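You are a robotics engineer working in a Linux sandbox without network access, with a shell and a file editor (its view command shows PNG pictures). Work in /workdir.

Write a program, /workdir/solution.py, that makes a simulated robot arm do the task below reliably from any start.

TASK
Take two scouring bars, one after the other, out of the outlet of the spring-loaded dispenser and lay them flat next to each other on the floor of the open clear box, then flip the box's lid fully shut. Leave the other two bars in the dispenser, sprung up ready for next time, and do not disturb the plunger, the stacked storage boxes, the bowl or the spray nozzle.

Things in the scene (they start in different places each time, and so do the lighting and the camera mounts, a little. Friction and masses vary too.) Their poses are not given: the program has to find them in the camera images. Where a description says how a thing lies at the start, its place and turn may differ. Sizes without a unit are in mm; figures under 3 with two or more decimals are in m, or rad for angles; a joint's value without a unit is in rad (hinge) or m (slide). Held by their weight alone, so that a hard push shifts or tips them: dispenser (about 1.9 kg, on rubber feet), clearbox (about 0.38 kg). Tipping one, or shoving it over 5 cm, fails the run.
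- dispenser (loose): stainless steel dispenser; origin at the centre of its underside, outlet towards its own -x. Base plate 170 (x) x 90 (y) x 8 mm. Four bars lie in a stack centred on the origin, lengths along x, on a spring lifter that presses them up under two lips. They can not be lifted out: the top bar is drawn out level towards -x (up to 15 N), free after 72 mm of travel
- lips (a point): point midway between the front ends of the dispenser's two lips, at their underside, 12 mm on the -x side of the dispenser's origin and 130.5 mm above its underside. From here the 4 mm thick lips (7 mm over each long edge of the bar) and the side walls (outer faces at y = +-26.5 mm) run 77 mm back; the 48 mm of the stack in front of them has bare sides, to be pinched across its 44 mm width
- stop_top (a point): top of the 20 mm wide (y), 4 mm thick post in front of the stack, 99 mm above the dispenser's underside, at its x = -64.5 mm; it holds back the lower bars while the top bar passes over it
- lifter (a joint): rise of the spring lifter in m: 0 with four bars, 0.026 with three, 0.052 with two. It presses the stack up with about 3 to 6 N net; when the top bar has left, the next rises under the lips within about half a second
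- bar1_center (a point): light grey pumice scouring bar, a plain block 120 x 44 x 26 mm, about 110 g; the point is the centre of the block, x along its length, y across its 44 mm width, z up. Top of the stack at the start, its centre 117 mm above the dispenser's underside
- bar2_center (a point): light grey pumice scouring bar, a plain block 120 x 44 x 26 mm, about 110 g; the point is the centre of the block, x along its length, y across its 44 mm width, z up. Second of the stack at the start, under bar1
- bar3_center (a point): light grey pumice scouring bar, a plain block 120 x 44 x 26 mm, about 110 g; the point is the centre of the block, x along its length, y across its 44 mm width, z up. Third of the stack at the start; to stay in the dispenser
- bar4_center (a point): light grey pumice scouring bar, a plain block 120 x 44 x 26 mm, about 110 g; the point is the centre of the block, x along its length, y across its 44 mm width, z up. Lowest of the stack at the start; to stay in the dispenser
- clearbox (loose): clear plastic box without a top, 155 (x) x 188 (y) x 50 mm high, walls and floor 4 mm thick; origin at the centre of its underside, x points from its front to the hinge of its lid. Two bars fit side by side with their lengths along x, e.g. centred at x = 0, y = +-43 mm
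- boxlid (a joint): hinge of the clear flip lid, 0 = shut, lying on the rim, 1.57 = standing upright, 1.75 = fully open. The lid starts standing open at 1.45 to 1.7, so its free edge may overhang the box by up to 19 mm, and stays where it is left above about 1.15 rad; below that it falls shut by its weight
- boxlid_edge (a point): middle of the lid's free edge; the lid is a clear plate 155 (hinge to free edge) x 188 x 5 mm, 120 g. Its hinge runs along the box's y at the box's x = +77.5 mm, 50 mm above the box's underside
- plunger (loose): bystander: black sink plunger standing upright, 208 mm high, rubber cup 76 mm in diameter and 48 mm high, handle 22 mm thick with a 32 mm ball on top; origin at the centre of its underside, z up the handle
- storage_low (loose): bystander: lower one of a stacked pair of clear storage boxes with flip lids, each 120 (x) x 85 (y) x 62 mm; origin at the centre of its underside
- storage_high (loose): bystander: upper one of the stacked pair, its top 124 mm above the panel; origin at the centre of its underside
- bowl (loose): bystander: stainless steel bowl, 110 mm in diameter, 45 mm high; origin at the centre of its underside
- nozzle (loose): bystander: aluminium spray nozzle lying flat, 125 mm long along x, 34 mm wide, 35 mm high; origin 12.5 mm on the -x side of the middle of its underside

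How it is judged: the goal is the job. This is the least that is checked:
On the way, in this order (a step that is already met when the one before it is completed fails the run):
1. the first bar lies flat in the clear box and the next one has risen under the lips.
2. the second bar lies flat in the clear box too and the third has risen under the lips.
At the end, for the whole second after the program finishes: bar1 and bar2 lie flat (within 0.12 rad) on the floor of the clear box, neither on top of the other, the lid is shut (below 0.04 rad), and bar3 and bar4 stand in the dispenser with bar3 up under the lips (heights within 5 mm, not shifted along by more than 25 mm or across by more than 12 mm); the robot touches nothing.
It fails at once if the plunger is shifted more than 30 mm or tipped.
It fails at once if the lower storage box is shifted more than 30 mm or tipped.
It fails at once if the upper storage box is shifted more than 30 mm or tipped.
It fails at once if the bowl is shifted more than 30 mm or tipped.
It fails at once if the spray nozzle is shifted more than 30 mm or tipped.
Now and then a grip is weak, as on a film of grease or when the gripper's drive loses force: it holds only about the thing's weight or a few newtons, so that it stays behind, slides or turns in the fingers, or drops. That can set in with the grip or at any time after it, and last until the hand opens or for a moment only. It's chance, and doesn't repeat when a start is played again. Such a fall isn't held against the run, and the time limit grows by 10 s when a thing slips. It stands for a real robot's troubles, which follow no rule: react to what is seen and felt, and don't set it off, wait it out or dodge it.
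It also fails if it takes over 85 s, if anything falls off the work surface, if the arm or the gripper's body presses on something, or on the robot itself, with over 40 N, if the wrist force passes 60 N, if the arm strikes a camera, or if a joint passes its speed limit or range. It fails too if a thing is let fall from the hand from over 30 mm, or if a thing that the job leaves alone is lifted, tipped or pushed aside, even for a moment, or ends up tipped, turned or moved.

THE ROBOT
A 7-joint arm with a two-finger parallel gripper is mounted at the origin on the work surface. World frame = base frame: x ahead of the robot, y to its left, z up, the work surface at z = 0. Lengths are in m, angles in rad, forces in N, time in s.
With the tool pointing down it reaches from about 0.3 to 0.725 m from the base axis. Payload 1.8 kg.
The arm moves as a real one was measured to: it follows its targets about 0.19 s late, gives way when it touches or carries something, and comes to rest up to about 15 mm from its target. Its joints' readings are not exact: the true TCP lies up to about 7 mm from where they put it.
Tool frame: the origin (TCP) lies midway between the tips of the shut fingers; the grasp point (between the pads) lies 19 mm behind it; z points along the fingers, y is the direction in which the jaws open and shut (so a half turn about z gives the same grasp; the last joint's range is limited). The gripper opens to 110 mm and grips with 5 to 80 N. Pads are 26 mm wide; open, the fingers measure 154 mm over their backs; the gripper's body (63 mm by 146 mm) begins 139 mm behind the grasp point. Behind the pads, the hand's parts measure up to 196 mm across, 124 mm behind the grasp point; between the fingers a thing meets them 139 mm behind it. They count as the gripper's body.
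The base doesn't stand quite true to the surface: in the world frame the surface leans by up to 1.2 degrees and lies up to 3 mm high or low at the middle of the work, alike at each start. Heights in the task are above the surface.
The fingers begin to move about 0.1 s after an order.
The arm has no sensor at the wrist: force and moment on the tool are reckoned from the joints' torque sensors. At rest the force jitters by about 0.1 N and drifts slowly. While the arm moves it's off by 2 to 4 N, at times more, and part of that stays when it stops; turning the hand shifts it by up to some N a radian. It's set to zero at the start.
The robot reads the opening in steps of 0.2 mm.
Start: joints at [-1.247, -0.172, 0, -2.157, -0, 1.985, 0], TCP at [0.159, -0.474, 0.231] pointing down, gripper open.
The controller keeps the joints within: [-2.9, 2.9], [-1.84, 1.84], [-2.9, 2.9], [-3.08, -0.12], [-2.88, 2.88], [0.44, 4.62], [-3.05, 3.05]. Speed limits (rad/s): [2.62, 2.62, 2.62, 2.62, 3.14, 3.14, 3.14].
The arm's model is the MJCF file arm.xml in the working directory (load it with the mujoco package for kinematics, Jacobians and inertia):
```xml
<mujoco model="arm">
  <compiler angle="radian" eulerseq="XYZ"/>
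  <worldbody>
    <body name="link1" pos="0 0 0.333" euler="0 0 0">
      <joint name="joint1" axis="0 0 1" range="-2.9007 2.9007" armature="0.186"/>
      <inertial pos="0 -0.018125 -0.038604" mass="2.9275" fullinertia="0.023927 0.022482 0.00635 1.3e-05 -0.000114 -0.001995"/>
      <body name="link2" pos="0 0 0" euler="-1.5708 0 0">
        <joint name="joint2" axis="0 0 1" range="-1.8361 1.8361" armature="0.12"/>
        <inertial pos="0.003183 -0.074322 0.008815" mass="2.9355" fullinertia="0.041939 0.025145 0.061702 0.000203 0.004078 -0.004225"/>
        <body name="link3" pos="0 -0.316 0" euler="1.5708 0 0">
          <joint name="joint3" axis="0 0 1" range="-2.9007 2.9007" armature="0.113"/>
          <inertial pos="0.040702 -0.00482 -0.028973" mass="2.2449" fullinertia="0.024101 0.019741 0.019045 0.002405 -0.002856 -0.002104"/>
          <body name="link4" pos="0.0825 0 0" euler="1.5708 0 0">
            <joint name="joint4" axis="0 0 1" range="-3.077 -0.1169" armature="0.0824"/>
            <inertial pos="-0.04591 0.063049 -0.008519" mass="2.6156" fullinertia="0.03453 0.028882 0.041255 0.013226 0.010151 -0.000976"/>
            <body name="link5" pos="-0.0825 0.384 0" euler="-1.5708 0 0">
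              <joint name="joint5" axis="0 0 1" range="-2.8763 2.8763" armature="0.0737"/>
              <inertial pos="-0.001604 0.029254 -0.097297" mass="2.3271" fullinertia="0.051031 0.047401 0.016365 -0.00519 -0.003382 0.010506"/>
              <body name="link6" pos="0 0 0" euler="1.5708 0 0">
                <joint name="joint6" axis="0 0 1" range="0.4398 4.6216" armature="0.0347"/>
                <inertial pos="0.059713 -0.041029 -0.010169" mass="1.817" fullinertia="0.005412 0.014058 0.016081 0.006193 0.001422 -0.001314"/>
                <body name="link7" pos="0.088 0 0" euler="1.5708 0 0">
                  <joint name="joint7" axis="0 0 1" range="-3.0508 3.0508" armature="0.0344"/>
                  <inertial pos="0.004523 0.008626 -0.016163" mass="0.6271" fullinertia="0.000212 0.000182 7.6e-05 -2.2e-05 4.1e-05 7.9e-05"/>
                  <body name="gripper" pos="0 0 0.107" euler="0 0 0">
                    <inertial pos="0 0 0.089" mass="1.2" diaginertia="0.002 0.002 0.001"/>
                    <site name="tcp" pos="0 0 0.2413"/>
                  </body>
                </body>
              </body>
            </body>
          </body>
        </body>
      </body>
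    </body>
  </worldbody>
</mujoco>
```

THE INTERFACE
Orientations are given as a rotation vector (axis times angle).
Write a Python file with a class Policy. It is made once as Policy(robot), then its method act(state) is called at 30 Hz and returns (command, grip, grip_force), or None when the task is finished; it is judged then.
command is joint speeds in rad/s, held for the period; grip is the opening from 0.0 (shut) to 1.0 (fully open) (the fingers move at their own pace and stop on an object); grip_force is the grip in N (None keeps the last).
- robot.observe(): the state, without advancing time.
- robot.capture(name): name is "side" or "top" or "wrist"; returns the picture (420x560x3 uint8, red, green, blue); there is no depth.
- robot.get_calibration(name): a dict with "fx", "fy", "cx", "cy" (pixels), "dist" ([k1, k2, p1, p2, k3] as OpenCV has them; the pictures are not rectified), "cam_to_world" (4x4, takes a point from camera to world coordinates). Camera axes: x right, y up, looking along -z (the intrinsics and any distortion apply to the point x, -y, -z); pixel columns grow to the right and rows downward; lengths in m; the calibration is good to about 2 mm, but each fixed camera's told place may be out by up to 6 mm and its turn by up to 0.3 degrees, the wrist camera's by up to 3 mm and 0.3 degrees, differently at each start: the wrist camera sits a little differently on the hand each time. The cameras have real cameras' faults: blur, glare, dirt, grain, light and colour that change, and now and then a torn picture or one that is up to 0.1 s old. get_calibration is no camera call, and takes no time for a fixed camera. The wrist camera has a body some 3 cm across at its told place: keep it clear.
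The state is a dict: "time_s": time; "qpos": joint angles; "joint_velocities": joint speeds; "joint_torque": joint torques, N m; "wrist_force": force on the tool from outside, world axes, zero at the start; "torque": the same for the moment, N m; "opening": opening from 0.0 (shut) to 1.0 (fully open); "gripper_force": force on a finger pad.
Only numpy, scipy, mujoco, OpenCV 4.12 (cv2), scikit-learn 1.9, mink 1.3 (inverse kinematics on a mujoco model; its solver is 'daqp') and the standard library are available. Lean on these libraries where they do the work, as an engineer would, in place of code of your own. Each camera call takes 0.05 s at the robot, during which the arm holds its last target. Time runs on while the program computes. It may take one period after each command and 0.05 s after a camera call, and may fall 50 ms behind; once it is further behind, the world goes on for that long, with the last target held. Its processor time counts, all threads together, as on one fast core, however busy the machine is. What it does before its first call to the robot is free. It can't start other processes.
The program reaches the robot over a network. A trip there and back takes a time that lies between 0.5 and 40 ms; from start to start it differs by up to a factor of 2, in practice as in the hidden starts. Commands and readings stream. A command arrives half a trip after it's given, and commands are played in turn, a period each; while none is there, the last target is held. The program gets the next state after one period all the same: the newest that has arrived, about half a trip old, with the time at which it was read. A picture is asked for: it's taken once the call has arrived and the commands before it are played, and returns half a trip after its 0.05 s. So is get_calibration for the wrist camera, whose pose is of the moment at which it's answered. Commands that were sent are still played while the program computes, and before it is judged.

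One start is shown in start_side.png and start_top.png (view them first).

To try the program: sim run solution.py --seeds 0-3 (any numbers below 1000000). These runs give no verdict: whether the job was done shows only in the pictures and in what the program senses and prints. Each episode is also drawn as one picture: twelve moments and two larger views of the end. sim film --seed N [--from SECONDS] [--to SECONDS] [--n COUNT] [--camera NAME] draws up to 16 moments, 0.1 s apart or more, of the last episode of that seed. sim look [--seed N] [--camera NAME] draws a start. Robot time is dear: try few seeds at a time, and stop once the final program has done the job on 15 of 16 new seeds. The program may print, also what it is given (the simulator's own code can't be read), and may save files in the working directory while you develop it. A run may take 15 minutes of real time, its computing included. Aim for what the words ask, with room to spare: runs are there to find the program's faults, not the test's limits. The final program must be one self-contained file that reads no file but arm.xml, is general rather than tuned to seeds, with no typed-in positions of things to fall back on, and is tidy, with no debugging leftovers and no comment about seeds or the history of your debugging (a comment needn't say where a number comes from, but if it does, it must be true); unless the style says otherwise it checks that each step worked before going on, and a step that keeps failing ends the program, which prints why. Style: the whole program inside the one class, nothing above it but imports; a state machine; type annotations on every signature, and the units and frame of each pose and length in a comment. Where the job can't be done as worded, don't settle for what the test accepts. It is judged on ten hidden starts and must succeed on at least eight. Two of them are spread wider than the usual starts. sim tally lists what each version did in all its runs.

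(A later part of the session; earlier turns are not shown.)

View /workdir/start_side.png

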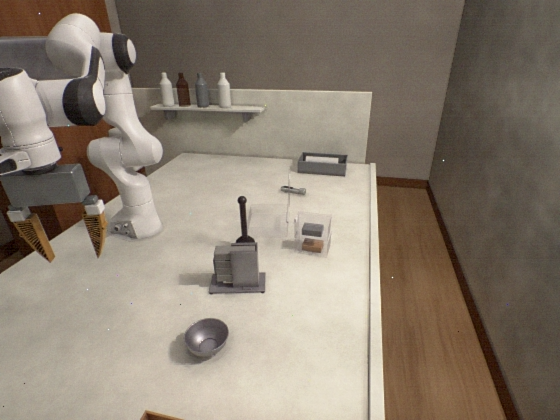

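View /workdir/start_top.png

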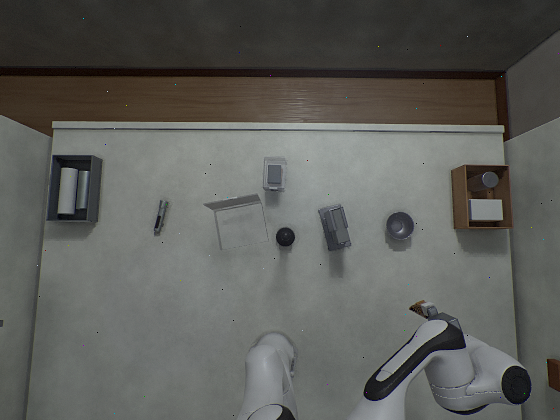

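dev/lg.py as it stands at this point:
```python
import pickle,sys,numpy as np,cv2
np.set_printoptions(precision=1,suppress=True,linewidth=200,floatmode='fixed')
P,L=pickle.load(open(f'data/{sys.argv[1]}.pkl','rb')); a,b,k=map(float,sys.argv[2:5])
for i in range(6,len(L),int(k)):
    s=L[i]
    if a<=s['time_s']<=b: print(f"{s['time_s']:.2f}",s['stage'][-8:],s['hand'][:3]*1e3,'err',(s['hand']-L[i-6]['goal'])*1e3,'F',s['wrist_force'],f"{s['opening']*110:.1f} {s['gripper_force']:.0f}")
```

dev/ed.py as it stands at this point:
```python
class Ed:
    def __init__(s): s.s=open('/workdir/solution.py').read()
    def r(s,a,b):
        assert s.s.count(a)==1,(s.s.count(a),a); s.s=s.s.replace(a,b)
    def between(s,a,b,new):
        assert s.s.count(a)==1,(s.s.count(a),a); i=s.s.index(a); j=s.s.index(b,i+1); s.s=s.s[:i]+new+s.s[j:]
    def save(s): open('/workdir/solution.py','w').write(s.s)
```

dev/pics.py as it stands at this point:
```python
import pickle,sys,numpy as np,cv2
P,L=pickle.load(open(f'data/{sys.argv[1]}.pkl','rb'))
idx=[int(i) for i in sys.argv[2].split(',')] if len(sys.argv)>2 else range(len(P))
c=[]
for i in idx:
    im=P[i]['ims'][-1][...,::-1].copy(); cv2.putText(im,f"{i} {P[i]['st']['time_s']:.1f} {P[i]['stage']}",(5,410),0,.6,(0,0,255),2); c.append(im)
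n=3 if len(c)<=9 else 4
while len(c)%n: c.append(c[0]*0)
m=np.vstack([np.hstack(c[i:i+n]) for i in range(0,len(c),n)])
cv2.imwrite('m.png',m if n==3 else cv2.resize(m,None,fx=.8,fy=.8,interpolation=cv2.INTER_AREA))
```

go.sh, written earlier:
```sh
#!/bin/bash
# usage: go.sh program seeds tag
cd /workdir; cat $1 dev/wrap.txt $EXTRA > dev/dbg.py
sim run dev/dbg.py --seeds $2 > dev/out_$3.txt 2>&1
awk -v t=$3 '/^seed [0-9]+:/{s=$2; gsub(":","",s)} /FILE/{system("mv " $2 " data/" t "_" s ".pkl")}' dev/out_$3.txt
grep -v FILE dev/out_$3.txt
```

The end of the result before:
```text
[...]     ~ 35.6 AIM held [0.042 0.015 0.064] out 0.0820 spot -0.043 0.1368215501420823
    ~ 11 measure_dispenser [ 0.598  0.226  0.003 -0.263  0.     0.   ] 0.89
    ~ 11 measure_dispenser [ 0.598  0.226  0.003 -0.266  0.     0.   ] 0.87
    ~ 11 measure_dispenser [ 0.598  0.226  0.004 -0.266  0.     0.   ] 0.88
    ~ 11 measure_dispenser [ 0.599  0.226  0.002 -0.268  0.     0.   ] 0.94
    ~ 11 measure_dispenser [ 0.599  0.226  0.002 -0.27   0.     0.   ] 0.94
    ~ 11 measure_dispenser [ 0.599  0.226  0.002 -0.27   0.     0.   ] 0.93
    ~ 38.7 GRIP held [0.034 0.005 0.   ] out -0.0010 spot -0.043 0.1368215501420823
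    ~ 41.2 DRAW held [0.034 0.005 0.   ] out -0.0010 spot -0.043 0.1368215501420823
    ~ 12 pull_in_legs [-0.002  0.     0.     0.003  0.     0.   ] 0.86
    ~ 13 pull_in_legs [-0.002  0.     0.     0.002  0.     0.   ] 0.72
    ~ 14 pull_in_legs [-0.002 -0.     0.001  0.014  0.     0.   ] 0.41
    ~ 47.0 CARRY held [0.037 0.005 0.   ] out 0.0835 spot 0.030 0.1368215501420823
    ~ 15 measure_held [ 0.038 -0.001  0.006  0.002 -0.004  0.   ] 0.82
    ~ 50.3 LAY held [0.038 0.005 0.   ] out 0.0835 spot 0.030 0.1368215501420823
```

```bash
cd /workdir; python dev/lg.py d_2 30 33.6 4; cat > dev/e4.py <<'E'
from ed import Ed
e=Ed()
e.r("(0.006, 0.001, 0.005, 0, 0.1, 0)","(0.005, 0.001, 0.002, 0, 0.06, 0)")
e.r("np.arange(-0.5, 1.9, 0.25) for slid in (0, 0.022)","np.arange(-0.45, 1.85, 0.15) for slid in (0, 0.016, 0.03)")
e.r("(0.005, 0.001, 0.002, 0, 0.06, 0), views, self.WIDE)","(0.005, 0.001, 0.002, 0, 0.06, 0), views, self.WIDE[1:3])")
e.r("[self.fit(self.bar_shape, pose, spread, views, self.FINE) for pose, _ in self.ranked(rough)[:4]]","[self.fit(self.bar_shape, pose, spread, views, self.FULL) for pose, _ in self.ranked(rough)[:4]]")
e.r("(held, support + 0.08)","(held, support + 0.1)")
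e.r("abs(held[4] - self.held[4]) > 0.07 or abs(held[2] - self.held[2]) > 0.006","abs(held[4] - self.held[4]) > 0.12")
e.r("else:  # less than one picture can tell","else:  # one picture can't tell so small a turn")
e.save()
E
python dev/e4.py
cat > dev/drop.txt <<'E'
_Q = Policy
class Policy(_Q):
    done = False
    def inject(s, out):
        if not hasattr(s, 'when'): s.when = 0.15 + (abs(s.robot.pics[0]['c']['cam_to_world'][0][3]) * 1e5 % 1) * 2.6; s.nth = int(abs(s.robot.pics[0]['c']['cam_to_world'][1][3]) * 1e5) % 2
        if s.stage.name == 'CARRY' and not s.done and len(s.laid) == s.nth and s.state['time_s'] - s.t0 > s.when - 0.15:
            if s.state['time_s'] - s.t0 > s.when + 0.2: s.done = True; print('DROPPED', s.state['time_s'], s.hand())
            return out[0], 0.42, out[2]
        return out
E
EXTRA=dev/drop.txt dev/go.sh solution.py 6-9 e
```

```text
30.04 LAY [ 428.1 -321.9   73.4] err [ 1.2 -0.9  0.4  0.1 -0.6 -2.0] F [ 0.2  0.9 -1.3] 39.8 60
30.18 LAY [ 428.6 -321.9   72.1] err [ 0.1 -0.4  0.8  0.1  0.1 -1.7] F [ 0.2  1.9 -1.4] 39.8 60
30.31 LAY [ 428.6 -321.8   71.7] err [ 0.1 -0.3  0.4  0.3  0.5 -1.6] F [ 0.0  1.3 -0.9] 39.8 60
30.90 LAY [ 428.7 -321.8   71.6] err [ 0.2 -0.3  0.4  0.4  0.3 -1.6] F [-0.1  1.2 -0.7] 39.8 60
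31.03 LAY [ 428.7 -321.8   70.8] err [ 0.2 -0.3 -0.1  0.4  0.7 -1.5] F [-0.0  1.4 -0.6] 39.8 60
31.17 LAY [ 428.4 -321.5   65.4] err [ 0.3 -0.1 -1.8  0.4  0.4 -1.5] F [-0.2  0.6 -0.7] 39.8 60
31.30 LAY [ 426.9 -320.4   55.5] err [-0.1  0.6 -3.0  0.4  0.8 -1.3] F [ 0.9  1.2 -0.5] 39.8 60
31.43 LAY [ 425.6 -319.7   45.2] err [-0.2  1.0 -3.1 -0.1  1.1 -1.1] F [ 0.0  1.0 -1.1] 39.8 60
31.57 LAY [ 424.2 -319.8   35.3] err [-0.4  0.5 -2.8 -0.0  0.8 -1.2] F [-1.0  1.3 -1.0] 39.8 60
31.70 LAY [ 422.9 -320.2   25.4] err [-0.5 -0.1 -2.5  0.6  0.4 -1.3] F [ 0.3  1.3 -0.7] 39.8 60
31.83 LAY [ 423.4 -320.5   19.3] err [ 1.1 -0.8  1.0  0.6 -2.8 -1.7] F [-0.1  2.3  0.8] 41.8 5
31.97 LAY [ 424.2 -320.8   19.3] err [ 2.5 -1.2  7.5  0.7 -5.8 -2.5] F [-0.8  1.7  0.6] 43.3 5
32.10 LAY [ 424.0 -320.6   19.2] err [ 2.3 -1.1 -0.2  0.6 -5.1 -2.2] F [-0.5  1.4 -1.1] 43.3 5
32.23 LAY [ 423.9 -320.6   19.2] err [ 2.3 -1.0 -0.2  0.7 -4.8 -2.1] F [-0.1  1.4 -0.8] 43.3 5
32.37 LAY [ 423.9 -320.6   19.2] err [ 2.3 -1.0 -0.1  0.7 -4.8 -2.1] F [-0.0  1.5 -0.9] 43.3 5
32.50 LAY [ 423.8 -320.4   18.9] err [ 2.1 -0.9  0.8  0.7 -4.2 -1.9] F [-0.4  1.0  1.0] 43.3 5
32.63 LAY [ 423.9 -320.5   18.6] err [ 2.2 -1.0  3.3  0.8 -4.5 -2.0] F [-0.5  1.2  3.1] 43.3 5
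32.77 LAY [ 424.2 -320.7   17.7] err [ 2.6 -1.2  5.6  0.9 -5.7 -2.4] F [-0.0  2.0  4.6] 43.3 6
32.90 LAY [ 424.6 -320.7   16.6] err [ 3.0 -1.2  7.7  1.3 -7.5 -3.0] F [0.4 3.5 3.1] 43.8 3
33.03 LAY [ 425.1 -319.7   16.9] err [ 3.5 -0.2 -0.8  2.8 -7.2 -2.3] F [0.4 2.9 3.4] 55.1 1
33.17 LAY [ 424.8 -319.3   17.6] err [ 3.1  0.2 -0.1  3.0 -5.8 -1.7] F [-0.1  2.0  0.2] 56.0 1
33.30 LAY [ 424.6 -319.2   17.7] err [ 3.0  0.3 -0.0  3.0 -5.2 -1.5] F [0.3 1.0 0.5] 56.0 0
33.43 LAY [ 423.3 -318.6   19.2] err [ 1.7  0.9  0.9  2.5 -1.1  0.0] F [ 1.0  1.5 -1.2] 56.0 0
33.57 LAY [ 421.2 -318.8   29.7] err [-0.4  0.7  4.0 -0.2  3.2  1.6] F [ 0.0  1.3 -1.4] 56.0 0
seed 6: stopped at 52.88 s: the arm or the gripper's body pressed on something with over 40 N (52.88 s, 2.53 s of it while the program computed)
  peaks (forces smoothed over 0.04 s; joint_speed as a share of its limit): {'wrist_N': 6.89, 'joint_speed': 0.78}
  printed:
    DROPPED 40.7 [ 0.369  0.226  0.224 -0.079 -0.003  0.001]
    43.1 s, CARRY: the bar fell; on to SEARCH.
    fallen (array([ 0.225,  0.192,  0.008, -2.846,  0.035,  0.   ]), 0.6163526177406311)
seed 7: ran (79.73 s, 2.28 s of it while the program computed)
  peaks (forces smoothed over 0.04 s; joint_speed as a share of its limit): {'wrist_N': 7.45, 'joint_speed': 0.54}
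  printed:
    DROPPED 22.1583 [ 0.346 -0.086  0.315 -0.083  0.001 -0.003]
    24.6 s, CARRY: the bar fell; on to SEARCH.
    fallen (array([ 0.36 , -0.055,  0.011, -2.922,  0.   ,  0.   ]), 0.7742674946784973)
    Done: two bars lie in the box and its lid is shut.
seed 8: ran (80.33 s, 2.62 s of it while the program computed)
  peaks (forces smoothed over 0.04 s; joint_speed as a share of its limit): {'wrist_N': 6.91, 'joint_speed': 0.58}
  printed:
    DROPPED 21.4417 [ 0.348  0.139  0.317  0.096 -0.001  0.002]
    23.7 s, CARRY: the bar fell; on to SEARCH.
    fallen (array([ 0.375,  0.109,  0.018, -3.014,  0.   ,  0.   ]), 0.7405056142807007)
    53.4 s, DRAW: the bar stays behind in the fingers; on to AIM.
    No time is left to look at the dispenser again.
    Done: two bars lie in the box and its lid is shut.
seed 9: ran (64.46 s, 3.93 s of it while the program computed)
  peaks (forces smoothed over 0.04 s; joint_speed as a share of its limit): {'wrist_N': 6.6, 'joint_speed': 0.55}
  printed:
    DROPPED 20.7 [ 0.436 -0.197  0.32   0.164 -0.002 -0.002]
    22.6 s, CARRY: the bar fell; on to SEARCH.
    fallen (array([ 0.389, -0.15 ,  0.029,  1.966,  0.   ,  1.571]), 0.6938825035095215)
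    34.0 s, TOPPLE: the bar lay on its narrow side and was pushed; on to EXAMINE.
    fallen (array([ 0.356, -0.166,  0.031, -1.204, -0.277,  1.571]), 0.7327012419700623)
    43.9 s, TOPPLE: the bar lay on its narrow side and was pushed; on to EXAMINE.
    fallen (array([ 0.354, -0.164,  0.029, -1.215,  0.   ,  1.571]), 0.7340663456916809)
    53.8 s, TOPPLE: the bar lay on its narrow side and was pushed; on to EXAMINE.
    fallen (array([ 0.321, -0.175,  0.029, -1.257,  0.   ,  1.571]), 0.7845736742019653)
    Giving up, TOPPLE keeps failing: the bar lay on its narrow side and was pushed.
seed 6 drawn, picture: /workdir/pics/film_30_6.png
seed 7 drawn, picture: /workdir/pics/film_30_7.png
seed 8 drawn, picture: /workdir/pics/film_30_8.png
seed 9 drawn, picture: /workdir/pics/film_30_9.png
4 run
```

```bash
cd /workdir; python dev/pics.py e_9 $(python -c "
import pickle;P=pickle.load(open('data/e_9.pkl','rb'))[0];print(','.join(str(i) for i,p in enumerate(P) if p['stage'] in('SEARCH','EXAMINE')))"); cp m.png m1.png; grep -v FILE dev/out_e.txt | grep -A200 "seed 6" | grep -B200 "seed 7:" | tail -12; grep -A400 "seed 7:" dev/out_e.txt | grep held.*out | head -40 | cut -c1-70; python dev/lg.py e_9 30 34.2 4
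```

View /workdir/m1.png

View /workdir/pics/film_30_6.png

```text
    ~ 34.5 DRAW held [0.034 0.005 0.   ] out -0.0010 spot -0.043 0.13494069037353498
    ~ 11 pull_in_legs [-0.001  0.     0.003  0.005  0.     0.   ] 0.86
    ~ 12 pull_in_legs [-0.001  0.001  0.001 -0.008  0.     0.   ] 0.68
    ~ 13 pull_in_legs [-0.001  0.001 -0.    -0.011  0.     0.   ] 0.48
    ~ 40.1 CARRY held [0.032 0.005 0.   ] out 0.0800 spot 0.030 0.13494069037353498
    DROPPED 40.7 [ 0.369  0.226  0.224 -0.079 -0.003  0.001]
    43.1 s, CARRY: the bar fell; on to SEARCH.
    ~ 43.1 SEARCH held [0.032 0.005 0.   ] out 0.0800 spot 0.030 0.13494069037353498
    ~ 44.9 EXAMINE held [0.032 0.005 0.   ] out 0.0800 spot 0.030 0.13494069037353498
    fallen (array([ 0.225,  0.192,  0.008, -2.846,  0.035,  0.   ]), 0.6163526177406311)
    ~ 48.9 PICK_UP held [ 0.034  0.006 -0.035] out 0.0800 spot 0.030 0.13494069037353498
seed 7: ran (79.73 s, 2.28 s of it while the program computed)
    ~ 0.0 SURVEY held [0.034 0.005 0.   ] out 0.0000 spot 0.000 None
    ~ 5.8 AIM held [0.034 0.005 0.   ] out 0.0000 spot 0.000 None
    ~ 12.9 GRIP held [0.034 0.005 0.   ] out 0.0010 spot 0.000 0.13743
    ~ 15.0 DRAW held [0.034 0.005 0.   ] out 0.0010 spot 0.000 0.13743
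    ~ 20.7 CARRY held [0.035 0.005 0.   ] out 0.0805 spot 0.043 0.1374
    ~ 24.6 SEARCH held [0.035 0.005 0.   ] out 0.0805 spot 0.043 0.137
    ~ 27.2 EXAMINE held [0.035 0.005 0.   ] out 0.0805 spot 0.043 0.13
    ~ 30.9 PICK_UP held [ 0.034  0.005 -0.   ] out 0.0805 spot 0.043 0
    ~ 36.3 CARRY held [ 0.034  0.005 -0.   ] out 0.0805 spot 0.043 0.1
    ~ 39.9 LAY held [ 0.035  0.005 -0.   ] out 0.0805 spot 0.043 0.137
    ~ 44.9 INSPECT held [ 0.036  0.005 -0.   ] out 0.0805 spot 0.043 0
    ~ 46.3 AIM held [ 0.036  0.005 -0.   ] out 0.0805 spot 0.043 0.137
    ~ 49.7 GRIP held [0.034 0.005 0.   ] out 0.0005 spot 0.043 0.13743
    ~ 52.3 DRAW held [0.034 0.005 0.   ] out 0.0005 spot 0.043 0.13743
    ~ 57.9 CARRY held [0.035 0.005 0.   ] out 0.0810 spot -0.032 0.137
    ~ 61.5 LAY held [0.035 0.005 0.   ] out 0.0810 spot -0.032 0.13743
    ~ 67.0 INSPECT held [0.035 0.005 0.   ] out 0.0810 spot -0.032 0.1
    ~ 68.5 SHUT held [0.035 0.005 0.   ] out 0.0810 spot -0.032 0.1374
    ~ 74.9 REVIEW held [0.035 0.005 0.   ] out 0.0810 spot -0.032 0.13
    ~ 78.0 DONE held [0.035 0.005 0.   ] out 0.0005 spot -0.032 0.1374
    ~ 0.0 SURVEY held [0.034 0.005 0.   ] out 0.0000 spot 0.000 None
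    ~ 5.7 AIM held [0.034 0.005 0.   ] out 0.0000 spot 0.000 None
    ~ 12.4 GRIP held [0.034 0.005 0.   ] out 0.0010 spot 0.000 0.13378
    ~ 14.5 DRAW held [0.034 0.005 0.   ] out 0.0010 spot 0.000 0.13378
    ~ 20.1 CARRY held [0.034 0.005 0.   ] out 0.0810 spot -0.043 0.133
    ~ 23.7 SEARCH held [0.034 0.005 0.   ] out 0.0810 spot -0.043 0.13
    ~ 25.5 EXAMINE held [0.034 0.005 0.   ] out 0.0810 spot -0.043 0.1
    ~ 29.3 PICK_UP held [ 0.034  0.005 -0.   ] out 0.0810 spot -0.043 
    ~ 35.4 CARRY held [ 0.034  0.005 -0.   ] out 0.0810 spot -0.043 0.
    ~ 38.8 LAY held [ 0.035  0.005 -0.   ] out 0.0810 spot -0.043 0.13
    ~ 44.1 INSPECT held [ 0.036  0.005 -0.   ] out 0.0810 spot -0.043 
    ~ 45.4 AIM held [ 0.036  0.005 -0.   ] out 0.0810 spot -0.043 0.13
    ~ 48.6 GRIP held [0.034 0.005 0.   ] out 0.0005 spot -0.043 0.1337
    ~ 51.1 DRAW held [0.034 0.005 0.   ] out 0.0005 spot -0.043 0.1337
    ~ 53.4 AIM held [0.045 0.005 0.   ] out 0.0130 spot -0.043 0.13378
    ~ 54.6 GRIP held [0.034 0.005 0.   ] out 0.0115 spot -0.043 0.1337
    ~ 57.0 DRAW held [0.034 0.005 0.   ] out 0.0115 spot -0.043 0.1337
    ~ 62.4 CARRY held [0.031 0.005 0.   ] out 0.0850 spot 0.020 0.1337
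    ~ 65.8 LAY held [0.035 0.005 0.   ] out 0.0850 spot 0.020 0.133786
    ~ 70.8 INSPECT held [0.035 0.005 0.   ] out 0.0850 spot 0.020 0.13
30.04 TOPPLE [344.9 -71.0 260.1] err [  2.5  -1.9   0.1 -30.0  -0.3   0.5] F [-1.2  3.3 -1.4] 4.2 0
30.18 TOPPLE [355.4 -80.7 260.0] err [  3.7  -2.9   0.0 -33.3   0.4   0.5] F [-0.2  4.0 -0.3] 0.4 0
30.31 TOPPLE [364.8 -89.9 259.6] err [  3.6  -3.0  -0.4 -33.8   2.0   0.1] F [-1.2  2.7 -0.6] 0.4 0
30.44 TOPPLE [374.1 -98.6 259.6] err [  3.3  -2.8  -0.4 -33.8   2.2  -0.2] F [-1.0  1.8 -0.5] 0.4 0
30.57 TOPPLE [ 383.5 -107.4  259.9] err [  3.1  -2.5  -0.1 -33.6   1.3  -0.1] F [-1.4  1.3 -1.0] 0.4 0
30.71 TOPPLE [ 393.0 -116.4  260.1] err [  3.1  -2.6   0.1 -33.7   0.8   0.0] F [ 0.1  0.1 -0.6] 0.4 0
30.84 TOPPLE [ 402.5 -125.5  260.0] err [  3.0  -2.6   0.0 -33.7   0.7  -0.1] F [-0.4  1.4 -1.5] 0.4 0
30.98 TOPPLE [ 411.2 -133.7  257.2] err [  2.4  -2.2  -1.7 -27.2   1.1  -0.6] F [0.1 0.5 0.4] 0.4 0
31.11 TOPPLE [ 416.2 -138.2  241.5] err [  1.4  -1.0  -5.6 -10.2   1.9  -1.7] F [ 0.1 -0.5  1.0] 0.4 0
31.24 TOPPLE [ 417.4 -139.0  211.7] err [ 1.1 -0.4 -8.0 -1.7  2.1 -2.0] F [-0.1  0.7 -1.1] 0.4 0
31.38 TOPPLE [ 417.2 -138.9  178.6] err [ 0.9 -0.3 -8.8 -1.5  2.4 -2.4] F [-0.8  0.1 -0.4] 0.4 0
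31.51 TOPPLE [ 417.0 -138.8  146.1] err [ 0.7 -0.3 -9.2 -1.5  2.5 -2.5] F [-0.8 -0.9 -1.0] 0.4 0
31.64 TOPPLE [ 417.0 -138.9  114.6] err [ 0.8 -0.3 -8.5 -1.5  2.0 -2.0] F [-0.1  0.7 -1.7] 0.4 0
31.77 TOPPLE [ 417.2 -138.9   91.0] err [ 0.9 -0.4 -4.7 -1.5  1.1 -1.0] F [-0.2 -0.6 -3.4] 0.4 0
31.91 TOPPLE [ 416.9 -138.9   83.2] err [ 0.7 -0.3 -0.6 -1.5  0.1  0.1] F [ 0.3  0.2 -1.6] 0.4 0
32.04 TOPPLE [ 416.7 -138.8   82.5] err [ 0.4 -0.2 -0.2 -1.5 -0.1  0.4] F [ 0.5  0.6 -1.1] 0.4 0
32.17 TOPPLE [ 416.3 -138.6   79.9] err [ 0.0 -0.1 -1.3 -1.5  0.1  0.1] F [-0.6  1.2 -0.9] 0.4 0
32.31 TOPPLE [ 416.3 -138.6   72.1] err [ 0.0 -0.1 -2.3 -1.5  0.2  0.0] F [-0.2 -1.0 -0.4] 0.4 0
32.44 TOPPLE [ 416.5 -138.7   61.7] err [ 0.2 -0.1 -2.4 -1.5  0.1  0.0] F [-0.3 -0.1 -0.1] 0.4 0
32.58 TOPPLE [ 416.5 -138.7   51.3] err [ 0.3 -0.2 -2.2 -1.5  0.1  0.0] F [-0.2 -1.1 -1.2] 0.4 0
32.71 TOPPLE [ 416.6 -138.8   44.5] err [ 0.3 -0.2 -1.0 -1.5 -0.1  0.2] F [-0.7  0.2 -0.4] 0.4 0
32.84 TOPPLE [ 416.5 -138.7   42.9] err [ 0.2 -0.2  0.1 -1.5 -0.3  0.5] F [ 0.1 -1.0 -0.5] 0.4 0
32.98 TOPPLE [ 416.3 -138.8   42.8] err [ 0.1 -0.2  0.0 -1.7 -0.2  0.4] F [ 0.6 -0.7 -0.1] 0.4 0
33.11 TOPPLE [ 413.8 -139.8   42.2] err [-0.6 -0.5 -0.6 -1.6  0.3 -0.3] F [-0.1 -0.9 -0.5] 0.4 0
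33.24 TOPPLE [ 407.4 -142.7   42.2] err [-1.4 -1.0 -0.6  0.9  0.5 -0.4] F [ 0.4 -0.0 -2.4] 0.4 0
33.38 TOPPLE [ 400.4 -146.0   42.9] err [-1.1 -1.3  0.2  1.5 -0.6  0.8] F [-0.3  0.2 -1.6] 0.4 0
33.51 TOPPLE [ 393.1 -149.0   43.4] err [-1.0 -1.2  0.7  1.2 -1.2  1.4] F [ 0.8  0.1 -0.6] 0.4 0
33.64 TOPPLE [ 385.5 -151.8   43.4] err [-1.3 -0.9  0.6  1.0 -1.0  1.2] F [ 0.1  0.5 -1.4] 0.4 0
33.77 TOPPLE [ 378.3 -154.7   43.2] err [-1.2 -0.8  0.5  0.9 -1.0  1.2] F [ 0.0 -0.8 -1.1] 0.4 0
33.91 TOPPLE [ 373.6 -156.7   43.2] err [-0.3 -0.4  0.4  1.0 -0.9  1.1] F [-0.3 -0.3 -0.6] 0.4 0
34.04 EXAMINE [ 372.4 -157.2   43.1] err [ 0.4 -0.2  0.4  1.0 -0.9  1.1] F [-1.2 -0.4 -0.9] 0.4 0
34.17 EXAMINE [ 372.4 -157.2   43.2] err [ 0.5 -0.1  0.4  1.0 -0.9  1.1] F [-1.0 -0.2 -1.0] 0.4 0
```

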